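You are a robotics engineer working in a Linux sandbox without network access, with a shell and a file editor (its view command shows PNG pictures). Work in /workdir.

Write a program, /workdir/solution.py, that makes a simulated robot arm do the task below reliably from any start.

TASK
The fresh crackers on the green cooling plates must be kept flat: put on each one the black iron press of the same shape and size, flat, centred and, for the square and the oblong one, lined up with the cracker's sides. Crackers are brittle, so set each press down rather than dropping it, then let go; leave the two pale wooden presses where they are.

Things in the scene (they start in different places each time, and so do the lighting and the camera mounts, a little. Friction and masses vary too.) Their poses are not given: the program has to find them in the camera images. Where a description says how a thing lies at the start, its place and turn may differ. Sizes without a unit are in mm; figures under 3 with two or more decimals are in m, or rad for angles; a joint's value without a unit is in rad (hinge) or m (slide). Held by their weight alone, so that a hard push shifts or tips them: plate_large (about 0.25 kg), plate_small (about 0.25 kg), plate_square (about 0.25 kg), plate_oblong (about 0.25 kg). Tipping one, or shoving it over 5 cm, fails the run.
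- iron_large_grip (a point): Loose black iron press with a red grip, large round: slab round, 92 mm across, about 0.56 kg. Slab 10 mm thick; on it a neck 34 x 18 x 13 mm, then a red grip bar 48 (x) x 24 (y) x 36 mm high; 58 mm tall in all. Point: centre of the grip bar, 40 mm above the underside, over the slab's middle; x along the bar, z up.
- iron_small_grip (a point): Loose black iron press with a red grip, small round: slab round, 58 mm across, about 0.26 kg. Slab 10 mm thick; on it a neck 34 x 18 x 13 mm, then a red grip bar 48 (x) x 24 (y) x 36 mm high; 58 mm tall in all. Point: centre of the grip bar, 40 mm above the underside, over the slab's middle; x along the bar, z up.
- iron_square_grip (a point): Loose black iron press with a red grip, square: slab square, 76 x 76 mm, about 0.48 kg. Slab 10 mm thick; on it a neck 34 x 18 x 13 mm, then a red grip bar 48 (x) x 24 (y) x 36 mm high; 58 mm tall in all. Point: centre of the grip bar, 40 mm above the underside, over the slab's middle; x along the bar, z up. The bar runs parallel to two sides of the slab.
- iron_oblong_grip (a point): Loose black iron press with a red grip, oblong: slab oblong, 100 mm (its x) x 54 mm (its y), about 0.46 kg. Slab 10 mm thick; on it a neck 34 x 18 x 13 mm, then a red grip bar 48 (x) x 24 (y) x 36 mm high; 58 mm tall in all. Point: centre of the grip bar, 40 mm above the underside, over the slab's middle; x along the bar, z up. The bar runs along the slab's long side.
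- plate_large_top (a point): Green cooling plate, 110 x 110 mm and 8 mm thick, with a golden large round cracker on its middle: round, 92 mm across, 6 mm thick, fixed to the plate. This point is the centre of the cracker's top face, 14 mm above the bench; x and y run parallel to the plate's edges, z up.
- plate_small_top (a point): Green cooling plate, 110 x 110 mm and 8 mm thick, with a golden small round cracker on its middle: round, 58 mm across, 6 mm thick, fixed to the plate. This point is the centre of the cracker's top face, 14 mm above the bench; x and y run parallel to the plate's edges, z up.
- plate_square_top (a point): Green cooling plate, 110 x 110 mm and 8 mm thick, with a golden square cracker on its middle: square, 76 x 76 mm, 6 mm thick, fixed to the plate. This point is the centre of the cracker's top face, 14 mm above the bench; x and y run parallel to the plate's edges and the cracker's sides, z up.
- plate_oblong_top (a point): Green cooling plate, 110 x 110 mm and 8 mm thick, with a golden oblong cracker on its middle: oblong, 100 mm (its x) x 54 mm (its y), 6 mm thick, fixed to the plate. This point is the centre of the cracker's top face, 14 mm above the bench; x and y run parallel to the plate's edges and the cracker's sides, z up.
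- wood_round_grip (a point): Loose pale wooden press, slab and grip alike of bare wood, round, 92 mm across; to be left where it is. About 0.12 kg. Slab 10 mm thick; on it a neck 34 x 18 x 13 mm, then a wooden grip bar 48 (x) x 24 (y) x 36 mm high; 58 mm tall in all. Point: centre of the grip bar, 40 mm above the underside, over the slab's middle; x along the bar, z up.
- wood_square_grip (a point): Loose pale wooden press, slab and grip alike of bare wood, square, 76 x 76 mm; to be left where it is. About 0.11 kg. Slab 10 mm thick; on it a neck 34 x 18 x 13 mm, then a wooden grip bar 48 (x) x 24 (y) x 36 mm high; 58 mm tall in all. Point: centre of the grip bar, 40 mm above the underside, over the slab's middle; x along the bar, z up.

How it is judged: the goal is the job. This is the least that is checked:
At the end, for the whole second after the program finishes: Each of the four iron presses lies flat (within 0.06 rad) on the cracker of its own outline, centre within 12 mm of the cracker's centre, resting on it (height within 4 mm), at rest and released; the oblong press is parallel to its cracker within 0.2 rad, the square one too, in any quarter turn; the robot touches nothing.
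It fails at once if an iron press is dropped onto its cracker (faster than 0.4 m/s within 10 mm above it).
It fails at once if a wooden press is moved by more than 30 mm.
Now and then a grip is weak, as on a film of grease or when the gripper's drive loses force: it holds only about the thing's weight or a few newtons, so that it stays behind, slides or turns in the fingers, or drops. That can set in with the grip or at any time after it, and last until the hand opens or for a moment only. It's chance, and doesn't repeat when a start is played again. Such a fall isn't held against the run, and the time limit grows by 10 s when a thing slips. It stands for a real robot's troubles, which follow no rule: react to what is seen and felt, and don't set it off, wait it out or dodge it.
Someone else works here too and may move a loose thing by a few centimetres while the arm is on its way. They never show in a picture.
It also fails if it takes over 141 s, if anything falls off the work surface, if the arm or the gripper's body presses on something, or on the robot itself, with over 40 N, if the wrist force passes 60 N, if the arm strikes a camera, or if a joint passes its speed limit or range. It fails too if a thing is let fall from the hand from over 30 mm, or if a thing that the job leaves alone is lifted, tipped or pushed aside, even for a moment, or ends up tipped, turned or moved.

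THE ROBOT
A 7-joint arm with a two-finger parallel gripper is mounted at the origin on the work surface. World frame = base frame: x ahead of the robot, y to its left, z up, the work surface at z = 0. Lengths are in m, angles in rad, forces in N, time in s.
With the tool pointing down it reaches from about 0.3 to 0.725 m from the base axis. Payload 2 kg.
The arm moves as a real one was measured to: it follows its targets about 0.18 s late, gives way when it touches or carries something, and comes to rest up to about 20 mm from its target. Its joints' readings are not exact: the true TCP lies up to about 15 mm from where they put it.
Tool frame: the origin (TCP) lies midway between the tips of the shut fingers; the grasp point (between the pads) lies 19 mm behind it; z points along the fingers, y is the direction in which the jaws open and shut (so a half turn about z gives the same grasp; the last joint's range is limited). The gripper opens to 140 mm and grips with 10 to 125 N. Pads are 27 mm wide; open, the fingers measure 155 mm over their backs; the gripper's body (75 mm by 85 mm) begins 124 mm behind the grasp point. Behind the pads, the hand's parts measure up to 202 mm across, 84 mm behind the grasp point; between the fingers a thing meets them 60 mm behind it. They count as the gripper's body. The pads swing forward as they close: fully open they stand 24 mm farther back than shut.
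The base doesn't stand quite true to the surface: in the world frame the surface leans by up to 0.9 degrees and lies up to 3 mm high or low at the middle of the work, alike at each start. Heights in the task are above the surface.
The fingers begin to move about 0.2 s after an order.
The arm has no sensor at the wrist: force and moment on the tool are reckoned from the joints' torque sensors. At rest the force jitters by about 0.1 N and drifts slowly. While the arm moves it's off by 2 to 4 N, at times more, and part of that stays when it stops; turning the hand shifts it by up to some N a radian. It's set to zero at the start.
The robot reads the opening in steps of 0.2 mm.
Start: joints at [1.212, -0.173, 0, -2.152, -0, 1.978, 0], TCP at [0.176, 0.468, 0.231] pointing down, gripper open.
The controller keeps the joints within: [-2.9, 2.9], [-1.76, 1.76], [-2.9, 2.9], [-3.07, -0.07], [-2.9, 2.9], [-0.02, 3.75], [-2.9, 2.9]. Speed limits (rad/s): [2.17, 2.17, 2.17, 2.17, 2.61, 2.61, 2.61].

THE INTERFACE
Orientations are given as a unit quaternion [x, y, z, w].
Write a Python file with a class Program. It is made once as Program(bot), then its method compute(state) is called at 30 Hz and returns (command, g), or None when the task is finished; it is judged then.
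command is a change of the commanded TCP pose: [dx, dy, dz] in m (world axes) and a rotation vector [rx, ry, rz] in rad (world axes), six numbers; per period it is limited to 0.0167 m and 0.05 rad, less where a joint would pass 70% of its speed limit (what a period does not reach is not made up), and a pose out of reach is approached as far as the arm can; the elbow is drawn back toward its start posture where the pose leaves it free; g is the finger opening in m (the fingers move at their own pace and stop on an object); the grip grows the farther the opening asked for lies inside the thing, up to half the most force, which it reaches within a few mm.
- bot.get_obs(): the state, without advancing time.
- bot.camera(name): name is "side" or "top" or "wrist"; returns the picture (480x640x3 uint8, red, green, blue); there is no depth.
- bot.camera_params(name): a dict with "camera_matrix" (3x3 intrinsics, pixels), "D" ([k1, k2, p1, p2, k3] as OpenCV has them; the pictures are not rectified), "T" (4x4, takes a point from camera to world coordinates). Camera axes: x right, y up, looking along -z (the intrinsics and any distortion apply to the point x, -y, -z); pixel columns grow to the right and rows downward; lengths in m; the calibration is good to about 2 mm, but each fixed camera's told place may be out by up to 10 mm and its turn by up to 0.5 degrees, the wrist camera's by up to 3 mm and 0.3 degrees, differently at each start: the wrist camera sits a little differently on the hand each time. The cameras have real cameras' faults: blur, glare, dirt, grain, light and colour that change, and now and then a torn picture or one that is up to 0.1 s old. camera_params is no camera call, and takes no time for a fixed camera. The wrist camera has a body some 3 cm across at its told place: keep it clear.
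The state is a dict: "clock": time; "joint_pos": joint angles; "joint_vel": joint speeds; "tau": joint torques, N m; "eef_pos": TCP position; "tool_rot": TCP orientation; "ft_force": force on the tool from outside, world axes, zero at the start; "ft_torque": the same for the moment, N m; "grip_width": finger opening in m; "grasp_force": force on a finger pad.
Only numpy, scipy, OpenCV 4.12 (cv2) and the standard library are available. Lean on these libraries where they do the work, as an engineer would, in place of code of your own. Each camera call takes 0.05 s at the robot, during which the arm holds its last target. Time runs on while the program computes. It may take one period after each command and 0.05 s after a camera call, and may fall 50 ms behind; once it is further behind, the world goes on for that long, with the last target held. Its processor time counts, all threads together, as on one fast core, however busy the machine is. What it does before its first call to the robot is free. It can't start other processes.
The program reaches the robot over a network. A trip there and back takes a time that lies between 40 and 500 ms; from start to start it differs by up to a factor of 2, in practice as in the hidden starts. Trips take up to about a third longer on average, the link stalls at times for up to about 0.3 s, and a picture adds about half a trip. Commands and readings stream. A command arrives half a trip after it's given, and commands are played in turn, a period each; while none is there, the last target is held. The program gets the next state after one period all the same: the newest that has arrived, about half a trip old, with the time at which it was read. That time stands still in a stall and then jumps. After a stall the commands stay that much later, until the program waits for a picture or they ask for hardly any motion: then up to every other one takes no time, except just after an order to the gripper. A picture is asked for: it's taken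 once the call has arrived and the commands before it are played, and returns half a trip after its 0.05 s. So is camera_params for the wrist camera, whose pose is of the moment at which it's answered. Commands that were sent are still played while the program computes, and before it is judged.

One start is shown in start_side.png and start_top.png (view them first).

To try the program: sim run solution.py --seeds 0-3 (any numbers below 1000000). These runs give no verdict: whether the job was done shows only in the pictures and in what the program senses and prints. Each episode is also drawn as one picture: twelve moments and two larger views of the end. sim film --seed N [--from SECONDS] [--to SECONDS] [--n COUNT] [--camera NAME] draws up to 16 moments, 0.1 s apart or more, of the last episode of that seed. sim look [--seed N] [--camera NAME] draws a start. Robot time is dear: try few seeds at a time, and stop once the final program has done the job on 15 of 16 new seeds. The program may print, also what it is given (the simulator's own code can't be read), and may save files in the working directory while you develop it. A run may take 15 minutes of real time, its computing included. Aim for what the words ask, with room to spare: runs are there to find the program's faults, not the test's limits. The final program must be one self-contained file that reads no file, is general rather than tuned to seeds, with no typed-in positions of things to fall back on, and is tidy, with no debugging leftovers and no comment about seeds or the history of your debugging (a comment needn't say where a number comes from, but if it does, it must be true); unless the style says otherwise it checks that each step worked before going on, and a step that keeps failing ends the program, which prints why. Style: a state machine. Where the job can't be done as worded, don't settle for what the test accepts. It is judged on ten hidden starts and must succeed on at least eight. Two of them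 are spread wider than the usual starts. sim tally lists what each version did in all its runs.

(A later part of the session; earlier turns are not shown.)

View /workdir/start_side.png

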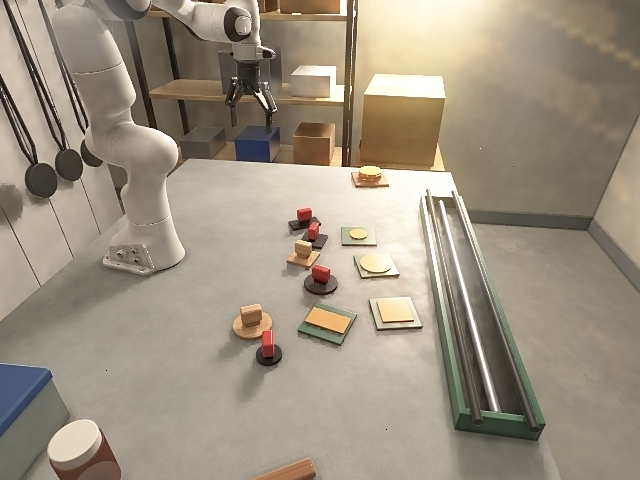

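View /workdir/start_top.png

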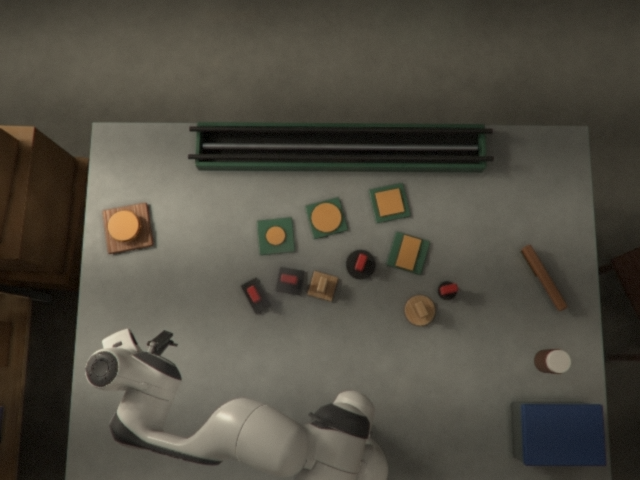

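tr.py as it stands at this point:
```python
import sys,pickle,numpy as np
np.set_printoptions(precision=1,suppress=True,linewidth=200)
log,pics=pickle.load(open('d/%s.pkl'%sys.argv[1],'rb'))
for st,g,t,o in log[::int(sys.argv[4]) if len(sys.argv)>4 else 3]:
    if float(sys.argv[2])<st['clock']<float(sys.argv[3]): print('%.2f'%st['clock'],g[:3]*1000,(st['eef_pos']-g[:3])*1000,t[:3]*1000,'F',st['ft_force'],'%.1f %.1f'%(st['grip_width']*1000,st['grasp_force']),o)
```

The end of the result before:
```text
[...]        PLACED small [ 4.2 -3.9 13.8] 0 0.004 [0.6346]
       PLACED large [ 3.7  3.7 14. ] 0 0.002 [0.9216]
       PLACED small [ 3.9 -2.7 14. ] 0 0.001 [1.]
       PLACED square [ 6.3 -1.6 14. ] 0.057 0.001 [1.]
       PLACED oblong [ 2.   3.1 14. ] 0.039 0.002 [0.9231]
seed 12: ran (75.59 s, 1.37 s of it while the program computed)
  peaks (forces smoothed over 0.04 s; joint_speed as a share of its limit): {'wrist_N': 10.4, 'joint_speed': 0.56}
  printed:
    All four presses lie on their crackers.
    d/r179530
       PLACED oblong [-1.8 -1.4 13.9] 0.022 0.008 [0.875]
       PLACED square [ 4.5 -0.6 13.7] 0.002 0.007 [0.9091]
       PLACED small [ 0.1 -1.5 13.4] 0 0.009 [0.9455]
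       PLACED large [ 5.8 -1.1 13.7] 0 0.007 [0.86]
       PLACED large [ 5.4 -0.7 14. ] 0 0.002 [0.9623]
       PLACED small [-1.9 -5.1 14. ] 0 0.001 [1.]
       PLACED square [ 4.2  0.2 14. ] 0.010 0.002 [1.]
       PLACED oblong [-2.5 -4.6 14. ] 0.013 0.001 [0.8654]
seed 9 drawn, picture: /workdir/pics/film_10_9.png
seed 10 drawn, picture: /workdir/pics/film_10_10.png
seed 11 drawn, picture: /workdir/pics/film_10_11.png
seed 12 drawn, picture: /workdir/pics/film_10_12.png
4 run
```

```bash
cd /workdir; for r in r179721 r179644 r179657 r179530; do echo == $r; grep -E 'held|contact|FAILED|plate \[|PLACED|lower|grasp off' d/$r.txt | cut -c1-100 | head -38; done; python3 tr.py r179721 52.5 54.8; python3 tr.py r179721 61 69.5 4
```

```text
== r179721
   grasp off [  4.2   1.4  -1.3   0.6  -2.1 -11.5]
   held [  3.8  -1.4 -30.1   0.  -15.1  -1.5] [0.3125 1.    ]
   held [  3.9  -0.1 -31.2  -0.  -10.7  -1.8] [0.3125 0.9032]
   plate [0.6404 0.2785 0.0061] -0.113
12.300 lower large err [-1.1  8.   7.5  5.9  3.9 14.4] F -7.800 0.022 62.800
   contact [ 4.5 -1.2  4.8  1.  -8.1 -4.8]
   PLACED large [ 4.9  4.8 14.1] 0 0.004 [0.9565]
   grasp off [ 1.9  2.4 -4.7  0.2 -0.8 31.6]
   held [  3.4  -0.9 -36.6   0.1  -9.5  13.1] [0.8889 1.    ]
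   held [  3.8  -1.5 -41.3  -0.3   4.5   2.5] [0.7778 1.    ]
   plate [ 0.5949  0.0814 -0.0008] 1.267
27.900 lower square err [  3.5  -3.   10.2  -0.1  12.2 -15.9] F -6.400 0.021 63.600
   contact [ 2.   0.3 -0.7 -1.2 -3.8  1.6]
   PLACED square [ 4.6  0.3 13.8] 0.009 0.008 [0.7955]
   grasp off [ 2.7  1.  -4.1  1.7 -6.  24.9]
   held [  2.1  -1.3 -32.    0.1  12.2   1.5] [0.7647 1.    ]
   held [  2.2  -1.3 -32.7  -0.   16.8   3.9] [0.8235 1.    ]
   plate [ 0.5615 -0.3459  0.0093] 0.210
42.100 lower oblong err [ 6.5  3.4 13.  10.3  3.2  5.4] F -6.800 0.022 63.200
   contact [ 1.8 -0.9 -3.7  2.4 -4.6  0.9]
   PLACED oblong [ 2.4 -1.1 13.8] 0.011 0.010 [0.925]
   grasp off [ 0.2  0.4 -3.4  2.7 -0.7 20.6]
FAILED the fingers did not close firmly on its grip
   grasp off [-1.6  1.1 -2.5  4.8  1.3 -1.7]
   held [  0.2   0.5 -32.2   0.1 -31.4   0.9] [0.8095 0.9697]
   held [  0.6   0.2 -32.9  -0.3 -32.7 -10. ] [0.85 1.  ]
   plate [ 0.6736 -0.145   0.0022] 1.322
64.500 lower small err [  4.4  -6.3   9.2  -8.8  10.8 -29.5] F -4.000 0.022 62.900
   contact [ 3.  -0.6  0.4 -5.2 -6.  -0.1]
   PLACED small [ 5.2 -7.6 13.5] 0 0.003 [0.9643]
FAILED does not lie true on its cracker
   grasp off [ -1.8  -0.6   2.1   1.7  -0.  -12.1]
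   held [ -0.8  -0.5 -24.5  -0.7 -31.3 -21.4] [0.8235 1.    ]
   held [ -1.1  -0.5 -23.7  -1.1 -34.7 -32.5] [0.7778 0.9697]
   plate [ 0.6708 -0.1431  0.0034] 1.317
77.900 lower small err [ -4.7  -8.4   6.2 -10.9   9.8 -35.9] F -4.400 0.022 62.200
   contact [-1.1  1.3 -2.1  6.2  4.  -1.8]
   PLACED small [ 2.7 -1.4 13.4] 0 0.003 [0.9091]
== r179644
   grasp off [  1.6  -1.9   2.8  -9.7   2.6 -16.5]
   held [  2.1  -5.2 -29.5  -0.2 -18.7  -7.6] [0.6087 1.    ]
   held [  2.   -5.1 -30.4  -0.4 -21.5 -15.6] [0.8571 1.    ]
   plate [0.7109 0.1177 0.0041] 1.367
11.700 lower small err [ 7.   0.2  8.1 24.1 11.6 28.2] F -2.800 0.022 63.000
   contact [ 3.3 -0.8 -5.2  3.4 -8.8 -0.6]
   PLACED small [ 3.8  2.2 13.4] 0 0.011 [0.8889]
   grasp off [  0.4   1.4  -2.6  -1.4  -1.2 -51.4]
   held [  0.3  -4.6 -29.1  -0.2   9.5 -14.3] [0.7368 1.    ]
   held [  0.2  -4.6 -29.1  -0.   12.6 -21.2] [0.7368 1.    ]
   plate [ 0.6323 -0.143   0.0068] 1.282
26.600 lower large err [ 4.2  8.6  6.9 20.4  1.3 17.1] F -5.700 0.022 62.000
   contact [ 2.  -1.1 -0.5  0.1 -4.3 -1.9]
   PLACED large [ 3.1  0.3 13.8] 0 0.008 [1.]
   grasp off [-0.3  1.5 -3.7 -4.7 -0.4 18.6]
   held [  0.3  -4.4 -35.   -0.5 -19.1  -0.4] [0.8261 1.    ]
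   held [  0.5  -4.8 -35.1  -0.4 -31.8  -2.2] [0.7826 1.    ]
   plate [ 0.558   0.2705 -0.0022] -0.097
42.100 lower square err [ 8.1 -3.9 11.1 -3.9  0.2 -6.4] F -5.100 0.022 61.500
   contact [ 3.3  0.5  0.3 -5.6 -7.5 -2.5]
   PLACED square [ 7.7  0.6 13.8] 0.008 0.008 [0.9091]
FAILED does not lie true on its cracker
   grasp off [-1.1  0.1 -3.7  0.  -1.8 -0.8]
   held [ -0.9  -4.4 -26.1   0.1 -24.4   8.3] [0.84 1.  ]
   held [ -0.2  -4.4 -26.5  -0.1 -35.   -6.1] [0.85   0.9688]
   plate [ 0.5558  0.2704 -0.0006] -0.107
54.700 lower square err [  0.2  -2.2   5.6   7.9 -19.6 -38. ] F -4.600 0.022 62.100
   contact [ 0.1  0.  -3.4  2.5 -0.6 -0. ]
   PLACED square [ 0.7 -0.3 13.5] 0.004 0.008 [1.]
   grasp off [-1.   0.4 -3.2  0.7 -3.  12.3]
   held [ -0.2  -3.7 -28.9  -0.6 -32.9  -8. ] [0.8947 1.    ]
   held [ -0.3  -3.6 -31.9  -0.4  -4.1   0.5] [0.8421 1.    ]
   plate [ 0.6166 -0.3431  0.008 ] 2.997
71.600 lower oblong err [10.5  7.4 10.3 21.5 -7.9 11.2] F -5.000 0.022 63.000
   contact [ 1.8 -0.1 -6.4 -0.8  0.5  0.5]
   PLACED oblong [ 2.1 -2.8 13.8] 0.041 0.011 [0.9]
   PLACED large [ 4.1 -3.7 14. ] 0 0.001 [0.9815]
   PLACED small [ 4.9 -0.5 14. ] 0 0.001 [1.]
== r179657
   grasp off [-5.3 -2.5  2.   5.2  3.1 -8.4]
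   held [ -3.6   0.1 -30.2  -0.2  -9.9   2.8] [0.8571 1.    ]
   held [ -3.4   0.1 -30.7  -0.1 -10.2   1. ] [0.8095 0.9412]
   plate [ 0.5399 -0.048   0.0032] 0.304
13.300 lower square err [ 7.3  4.7 10.6 -0.1 -0.8  3.1] F -3.500 0.022 62.700
   contact [ 2.5 -0.1 -4.5  5.5 -4.7 -4. ]
   PLACED square [ 3.3 -1.1 13.8] 0.018 0.008 [1.]
   grasp off [ 0.5  1.8 -4.3  2.2 -1.3 -6.1]
   held [  0.8  -0.3 -31.5  -0.4  -2.4   2. ] [0.7778 1.    ]
   held [  0.8  -0.4 -31.   -0.2   8.5   3.1] [0.9412 1.    ]
   plate [ 0.5139  0.1797 -0.0107] 3.017
28.500 lower oblong err [ 6.5 -1.8  8.9 -8.7  4.4 -0.6] F -2.300 0.022 62.800
   contact [ 4.5  2.1  7.6 -1.7 -3.3  0.8]
   PLACED oblong [ 8.9  4.7 14. ] 0.005 0.006 [0.881]
FAILED does not lie true on its cracker
   grasp off [-5.  -2.2 -2.3  1.5 -2.3  5. ]
   held [ -5.1  -0.7 -27.   -0.6   2.9   7.4] [0.8182 1.    ]
   held [ -5.   -0.6 -27.6  -0.4  -4.8   7.9] [0.8182 0.9688]
   plate [ 0.51    0.1765 -0.0009] 3.005
41.000 lower oblong err [ -1.2  -0.9   8.    3.4 -20.6 -35.6] F -2.600 0.022 62.000
   contact [-0.   0.5 -5.6  4.2  0.  -2.5]
   PLACED oblong [ 2.1  0.  13.9] 0.035 0.006 [0.878]
   grasp off [ 0.4  0.3 -2.8 -3.6 -1.6  7.3]
   held [ -0.9  -1.2 -23.6  -0.   12.6  -0.3] [0.7059 1.    ]
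   held [ -0.5  -1.5 -28.   -0.1   2.   -8.3] [0.7895 0.9697]
   plate [ 0.6607  0.1868 -0.0026] -0.029
59.600 lower large err [ -4.3  -3.1   8.2  19.  -10.  -20.4] F -6.600 0.022 61.200
   contact [ 0.5 -0.2  4.2 -1.7 -4.8 -4.8]
   PLACED large [ 2.3  4.4 13.9] 0 0.004 [0.9608]
   grasp off [-0.6 -0.6 -3.9  1.9 -1.  -5.6]
   held [  0.9   0.1 -33.    0.1 -32.6   0.2] [0.95   0.9697]
   held [  0.9   0.1 -33.6  -0.1 -28.4  -5.3] [1.     0.9091]
   plate [ 0.5334 -0.3766  0.0012] -0.057
76.600 lower small err [ 1.1 -8.4  5.9  0.6 10.4 -6.9] F -2.100 0.022 63.000
   contact [ 1.6  1.2 -3.6  1.5 -3.7 -0.4]
   PLACED small [ 4.2 -3.9 13.8] 0 0.004 [0.6346]
   PLACED large [ 3.7  3.7 14. ] 0 0.002 [0.9216]
   PLACED small [ 3.9 -2.7 14. ] 0 0.001 [1.]
== r179530
   grasp off [-0.3  3.5  0.6  1.7 -4.9  1.7]
   held [ -1.5  -2.2 -26.4   0.   14.5  -5. ] [0.8333 1.    ]
   held [ -1.6  -2.3 -25.8  -0.   20.6  -3.7] [0.8235 1.    ]
   plate [ 0.6822 -0.1803  0.0095] 2.859
13.100 lower oblong err [-7.5  5.7  7.6 -2.5  0.6 24.6] F -4.800 0.022 64.800
   contact [-0.6 -0.1 -1.1  0.5 -2.6  7.4]
   PLACED oblong [-1.8 -1.4 13.9] 0.022 0.008 [0.875]
   grasp off [-1.3  2.4 -3.3 -0.7 -1.1 61.1]
   held [  0.2  -2.4 -29.7  -0.3 -21.8   6.9] [0.8421 1.    ]
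   held [  0.5  -2.7 -31.2  -0.  -14.2  12.4] [0.9474 0.9688]
   plate [0.5623 0.0574 0.0014] 1.275
27.900 lower square err [  7.5  -4.1   6.   -0.7   4.8 -16.9] F -5.100 0.022 62.500
   contact [ 1.8  1.3 -1.2  3.3 -5.3 -0.4]
   PLACED square [ 4.5 -0.6 13.7] 0.002 0.007 [0.9091]
   grasp off [ 4.   4.6 -3.2 -1.  -6.7 17.4]
   held [  4.3  -3.2 -34.3  -0.   -6.9  -2.2] [0.9375 1.    ]
   held [  3.6  -3.1 -31.9  -0.2 -18.3  -6.6] [0.9375 1.    ]
   plate [ 0.5211 -0.2088  0.0056] 1.264
47.300 lower small err [ -0.6  -3.3   7.6 -18.8 -12.7  12.4] F -3.300 0.022 62.700
   contact [ 0.7 -1.1 -4.4 -4.3 -6.9  8.1]
   PLACED small [ 0.1 -1.5 13.4] 0 0.009 [0.9455]
   grasp off [-1.8  1.8 -3.4  0.6 -1.3  5.7]
   held [ -2.4  -2.9 -25.8  -0.5  -3.6 -18.8] [0.8421 1.    ]
   held [ -2.3  -3.2 -27.3   0.1   9.4 -19.3] [0.8421 0.9091]
   plate [0.6766 0.1907 0.0048] 0.234
65.800 lower large err [ 6.3 -2.7  4.4 10.  12.5 -7.8] F -6.700 0.022 62.300
   contact [ 1.9  0.8 -0.9  2.5 -4.7 -9.5]
   PLACED large [ 5.8 -1.1 13.7] 0 0.007 [0.86]
   PLACED large [ 5.4 -0.7 14. ] 0 0.002 [0.9623]
   PLACED small [-1.9 -5.1 14. ] 0 0.001 [1.]
   PLACED square [ 4.2  0.2 14. ] 0.010 0.002 [1.]
   PLACED oblong [-2.5 -4.6 14. ] 0.013 0.001 [0.8654]
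52.59 [ 347.  -393.3   28.8] [-0.4  1.   3.3] [ 0.1 -5.4  2. ] F [-5.2  1.8 -0.5] 65.9 0.0 0.066
52.68 [ 347.  -393.3   28.8] [-0.3  1.   3.3] [ 0.1 -5.5  1.7] F [-5.8  1.7 -0.3] 65.9 0.0 0.066
53.08 [ 347.  -393.3   28.8] [0.3 0.6 3.4] [ 0.1 -5.5  1.7] F [-5.8  1.8 -1.2] 65.9 0.0 0.0
53.17 [ 347.  -393.3   28.8] [0.3 0.6 3.4] [ 0.1 -5.5  1.7] F [-5.8  1.8 -1.3] 65.9 0.0 0.0
53.27 [ 347.  -393.3   28.8] [0.4 0.6 3.4] [ 0.1 -5.5  1.7] F [-5.5  1.7 -1.6] 65.9 0.0 0.0
53.38 [ 347.  -393.3   28.8] [0.5 0.7 3.4] [ 0.1 -5.5  1.7] F [-5.5  1.5 -2. ] 61.9 0.0 0.0
53.48 [ 347.  -393.3   28.8] [0.6 0.8 3.4] [ 0.1 -5.5  1.7] F [-5.4  1.8 -1.8] 37.4 0.0 0.0
53.55 [ 347.  -393.3   28.8] [1.  0.4 4.2] [ 0.1 -5.5  1.7] F [-5.9  2.1 -2.8] 21.8 62.7 0.0
53.66 [ 347.  -393.3   28.8] [1.  0.4 3.9] [ 0.1 -5.5  1.7] F [-6.2  1.8 -1.2] 21.8 62.9 0.0
53.77 [ 347.  -393.3   28.8] [1.3 0.1 3.9] [ 0.1 -5.5  1.7] F [-5.   1.3 -1.3] 22.7 43.7 0.0
53.88 [ 347.  -393.3   28.8] [1.4 0.  3.8] [ 0.1 -5.5  1.7] F [-5.1  1.4 -2.1] 23.9 6.0 0.0
53.97 [ 347.  -393.3   28.8] [ 1.4 -0.   3.8] [ 0.1 -5.5  1.7] F [-5.2  1.5 -1.6] 23.9 5.6 0.0
54.08 [ 347.  -393.3   28.8] [1.4 0.  3.8] [ 0.1 -5.5  1.7] F [-5.1  1.5 -1.3] 23.9 5.6 0.0
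54.15 [ 347.  -393.3   28.8] [1.4 0.  3.8] [ 0.1 -5.5  1.7] F [-5.3  1.4 -0.9] 23.9 5.6 0.0
54.27 [ 347.  -393.3   28.8] [1.4 0.  3.8] [ 0.1 -5.5  1.7] F [-5.5  1.5 -1.1] 23.9 5.6 0.066
54.38 [ 347.  -393.3   28.8] [1.4 0.  3.8] [ 0.1 -5.5  1.7] F [-5.3  1.8 -1. ] 23.9 5.6 0.066
54.48 [ 347.  -393.3   28.8] [1.4 0.  3.8] [ 0.1 -5.5  1.7] F [-5.5  1.9 -1.1] 23.9 5.6 0.066
54.58 [ 347.  -393.3   28.8] [ 1.4 -0.   3.8] [ 0.1 -5.5  1.7] F [-5.3  1.7 -0.9] 23.9 5.6 0.066
54.67 [ 347.  -393.3   29.4] [1.2 0.2 3. ] [ 0.1 -5.5  1.6] F [-5.6  1.4 -1.2] 46.2 0.0 0.066
54.77 [ 347.  -393.3   37.9] [ 1.2  0.3 -5.6] [-0.  -5.5  1.6] F [-5.3  1.4 -1.4] 65.7 0.0 0.066
61.10 [ 350.5 -384.2  123.9] [-3.1 -9.5 -6.1] [-1.4 -4.6  1. ] F [-6.5  1.8 -4.2] 22.0 62.9 0.0
61.23 [ 359.8 -364.5  124.3] [-12.3 -28.8  -6.5] [-1.4 -4.6  1. ] F [-7.   1.5 -4.8] 22.0 62.9 0.0
61.37 [ 375.2 -337.4  124.9] [-25.5 -53.1  -7.3] [-1.4 -4.6  1. ] F [-6.9 -0.  -4.4] 22.0 62.9 0.0
61.50 [ 397.  -306.8  125.6] [-40.2 -74.3  -9.3] [-1.4 -4.6  1. ] F [-7.2 -0.  -3.8] 22.0 62.9 0.0
61.63 [ 425.1 -276.8  126.4] [-55.1 -83.4 -11.9] [-1.4 -4.6  1. ] F [-6.9 -1.7 -2.6] 22.0 62.9 0.0
61.77 [ 457.8 -250.6  127.3] [-67.9 -79.3 -12.3] [-1.4 -4.6  1. ] F [-7.1  0.3 -3.5] 22.0 62.9 0.0
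61.90 [ 492.6 -230.1  128.1] [-77.6 -66.  -11. ] [-1.4 -4.6  1. ] F [-7.2 -0.7 -4. ] 22.0 62.9 0.0
62.03 [ 525.9 -215.7  128.8] [-85.9 -46.1 -10.1] [-1.4 -4.6  1. ] F [-7.6 -1.4 -5.3] 22.0 62.9 0.0
62.17 [ 553.6 -206.8  129.4] [-85.3 -27.3  -5.9] [-1.4 -4.6  1. ] F [-7.5  0.5 -3.5] 22.0 62.9 0.0
62.30 [ 572.  -202.2  129.7] [-72.9 -13.3  -2.2] [-1.4 -4.6  1. ] F [-5.4 -0.5 -4.2] 22.0 62.9 0.0
62.43 [ 578.4 -200.8  129.8] [-49.5  -3.7  -1.4] [-1.4 -4.6  1. ] F [-7.1 -1.7 -2.3] 22.0 62.9 0.0
62.56 [ 578.4 -200.8  129.8] [-26.3   1.6  -3.3] [-1.4 -4.6  1. ] F [-6.3 -0.8 -4.2] 22.0 62.9 0.0
62.71 [ 578.4 -200.8  129.8] [-9.1  3.7 -6.7] [-1.4 -4.6  1. ] F [-7.1 -1.1 -4.1] 22.0 62.9 0.0
62.81 [ 578.4 -200.8  129.8] [-4.6  3.8 -8.3] [-1.4 -4.6  1. ] F [-5.6 -0.  -2.8] 22.0 62.9 0.0
62.97 [ 578.4 -200.8  129.8] [-3.8  2.4 -8.4] [-1.4 -4.6  1. ] F [-6.9 -1.  -4.6] 22.0 62.9 0.0
63.08 [ 578.4 -200.8  129.8] [-3.9  1.4 -7.9] [-1.4 -4.6  1. ] F [-5.7 -1.1 -4.8] 22.0 62.9 0.0
63.43 [ 583.1 -198.1  129.8] [-8.7 -2.1 -8. ] [-1.2 -4.6  1.3] F [-6.6 -0.7 -3.9] 22.0 62.9 0.0
63.59 [ 602.2 -187.1  129.8] [-27.9 -13.3  -8. ] [-1.2 -4.6  1.3] F [-6.5 -1.4 -3.4] 22.0 62.9 0.0
63.73 [ 629.7 -171.2  129.8] [-54.3 -28.4  -7.2] [-1.2 -4.6  1.3] F [-7.7 -2.9 -4.1] 22.0 62.9 0.0
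63.86 [ 655.8 -156.1  129.8] [-72.3 -37.6  -4.9] [-1.2 -4.6  1.3] F [-7.9 -3.2 -5. ] 22.0 62.9 0.0
63.99 [ 671.6 -147.   129.8] [-68.5 -32.6  -2.5] [-1.2 -4.6  1.3] F [-7.7 -2.2 -3.9] 22.0 62.9 0.0
64.12 [ 673.8 -145.8  129.8] [-43.9 -14.7  -1.8] [-1.2 -4.6  1.3] F [-7.1 -1.2 -3. ] 22.0 62.9 0.0
64.26 [ 673.8 -145.8  129.8] [-20.1   1.5  -3.8] [-1.2 -4.6  1.3] F [-5.7 -0.9 -5.8] 22.0 62.9 0.0
64.37 [ 673.8 -145.8  129.8] [-8.6  7.6 -6.7] [-1.2 -4.6  1.3] F [-5.  -1.1 -4.1] 22.0 62.9 0.0
64.53 [ 673.8 -145.8  128.9] [-4.2  5.2 -8.5] [-0.9 -5.   1.9] F [-3.2 -0.2 -4.1] 22.0 62.9 0.0
64.66 [ 673.8 -145.8  121.7] [-4.5  0.6 -0.7] [-0.4 -5.3  1.9] F [-4.4 -2.3 -4.1] 22.0 62.9 0.0
64.79 [ 673.8 -145.8  108.9] [-4.5 -1.5 13. ] [ 0.2 -5.2  1.9] F [-4.9 -2.  -2.9] 22.0 62.9 0.0
64.91 [ 673.8 -145.8   93.5] [-4.9 -1.8 27.4] [ 0.9 -4.9  1.9] F [-4.2 -0.5 -2.1] 22.0 62.9 0.0
65.05 [ 673.8 -145.8   79. ] [-6.9 -1.3 35.2] [ 1.7 -4.8  1.9] F [-4.8 -1.4 -2.4] 22.0 62.9 0.0
65.19 [ 673.8 -145.8   68.8] [-7.4 -1.  32. ] [ 2.7 -4.6  1.9] F [-6.5 -1.1 -2.7] 22.0 62.9 0.0
65.33 [ 673.8 -145.8   65.1] [-5.1 -1.4 19.5] [ 3.5 -4.5  1.9] F [-5.2 -2.2 -3.3] 22.0 62.9 0.0
65.46 [ 673.8 -145.8   63.3] [-3.  -1.8  6.3] [ 4.  -4.2  1.9] F [-6.6 -0.3 -3.9] 22.0 62.9 0.0
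65.59 [ 673.8 -145.8   60.9] [-1.7 -2.2 -0.6] [ 4.3 -4.   1.9] F [-5.4 -1.1 -2.9] 22.0 62.9 0.0
65.70 [ 673.8 -145.8   58.5] [-1.  -2.6 -0.5] [ 4.5 -3.6  1.9] F [-5.6 -1.3 -4. ] 22.0 62.9 0.0
65.86 [ 673.8 -145.8   56.1] [ 0.3 -3.1  1.9] [ 4.5 -3.2  1.9] F [-6.2 -2.5 -5.5] 22.0 62.9 0.0
65.99 [ 673.8 -145.8   53.7] [ 0.7 -3.4  3.4] [ 4.4 -2.8  1.9] F [-6.  -1.6 -4.6] 22.0 62.9 0.0
66.03 [ 673.8 -145.8   51.3] [ 0.7 -3.5  5.3] [ 4.3 -2.3  1.9] F [-5.9 -1.4 -4. ] 22.0 62.9 0.0
66.26 [ 673.8 -145.8   48.9] [ 0.2 -3.5  3.9] [ 4.3 -1.9  1.9] F [-5.4 -1.2 -2.4] 22.0 62.8 0.0
66.39 [ 673.8 -145.8   46.5] [-0.1 -3.2  4.4] [ 4.3 -1.4  1.9] F [-4.6 -1.3 -2.2] 22.0 62.8 0.0
66.53 [ 673.8 -145.8   44.1] [ 0.  -3.   5.6] [ 4.3 -1.   1.9] F [-4.9 -2.8 -0.6] 22.0 62.9 0.0
66.66 [ 673.8 -145.8   42.3] [ 0.4 -3.   7.4] [ 4.3 -0.7  1.9] F [-5.9 -2.6  0.1] 22.0 63.2 0.0
66.78 [ 673.8 -145.8   42.3] [ 0.7 -2.9  7.3] [ 4.3 -0.7  1.9] F [-6.3 -2.8  1.4] 22.0 63.5 0.0
66.92 [ 673.8 -145.8   42.3] [ 0.9 -2.9  7.2] [ 4.3 -0.7  1.9] F [-6.8 -3.2  3.2] 22.0 63.7 0.0
67.06 [ 673.8 -145.8   42.3] [ 1.1 -2.9  7.2] [ 4.3 -0.7  1.9] F [-7.6 -2.3  3.5] 22.0 63.8 0.066
67.19 [ 673.8 -145.8   42.3] [ 1.2 -2.9  7.2] [ 4.3 -0.7  1.9] F [-7.6 -2.1  3.4] 22.0 63.8 0.066
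67.33 [ 673.8 -145.8   42.3] [ 1.3 -2.9  7.2] [ 4.3 -0.7  1.9] F [-7.6 -2.   4. ] 22.0 63.9 0.066
67.45 [ 673.8 -145.8   42.3] [ 1.7 -2.6  6.8] [ 4.3 -0.7  1.9] F [-5.5 -2.  -1.2] 29.8 0.0 0.066
67.58 [ 673.8 -145.8   47.1] [ 1.7 -1.5 -1.3] [ 4.1 -0.5  1.7] F [-5.2 -2.6 -1.8] 63.0 0.0 0.066
67.72 [ 673.8 -145.8   66.3] [  1.2  -1.2 -22.5] [ 3.9 -0.4  1.7] F [-5.5 -0.5 -1.3] 65.9 0.0 0.066
67.86 [ 673.8 -145.8   92.3] [  1.2  -1.2 -48.6] [ 3.8 -0.2  1.7] F [-5.4 -0.3 -1.6] 65.9 0.0 0.066
67.97 [ 673.8 -145.8  114.1] [  1.3  -1.1 -70.2] [ 3.6 -0.1  1.7] F [-5.3 -0.7 -2.6] 65.9 0.0 0.066
68.12 [ 673.8 -145.8  122.6] [  4.1  -1.7 -70.2] [3.2 0.1 1.7] F [-5.7 -0.9 -4.4] 65.9 0.0 0.066
68.25 [ 673.8 -145.8  122.6] [  5.3  -2.2 -49.9] [2.6 0.4 1.7] F [-5.1 -0.3 -3.4] 65.9 0.0 0.066
68.39 [ 673.8 -145.8  122.6] [  5.4  -2.2 -20.4] [1.8 0.7 1.7] F [-6.6 -1.1 -2.6] 65.9 0.0 0.066
68.53 [ 673.8 -145.8  122.6] [ 4.8 -1.7 -2.1] [1.5 0.8 1.7] F [-5.5 -2.2 -1.2] 65.9 0.0 0.066
68.66 [ 673.8 -145.8  122.6] [ 3.8 -1.2  1. ] [1.5 0.8 1.7] F [-6.1 -1.5 -2.3] 65.9 0.0 0.066
68.79 [ 673.8 -145.8  122.6] [ 2.5 -1.  -0. ] [1.5 0.8 1.7] F [-4.7 -3.3 -2.6] 65.9 0.0 0.066
68.92 [ 673.8 -146.   122. ] [ 1.8 -0.7  0.3] [1.4 0.9 1.7] F [-4.1 -2.7 -2. ] 65.9 0.0 0.066
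69.42 [ 675.1 -150.2  113.7] [0.4 3.5 8.6] [1.4 0.9 1.7] F [-4.5 -2.3 -2.5] 65.9 0.0 0.066
```

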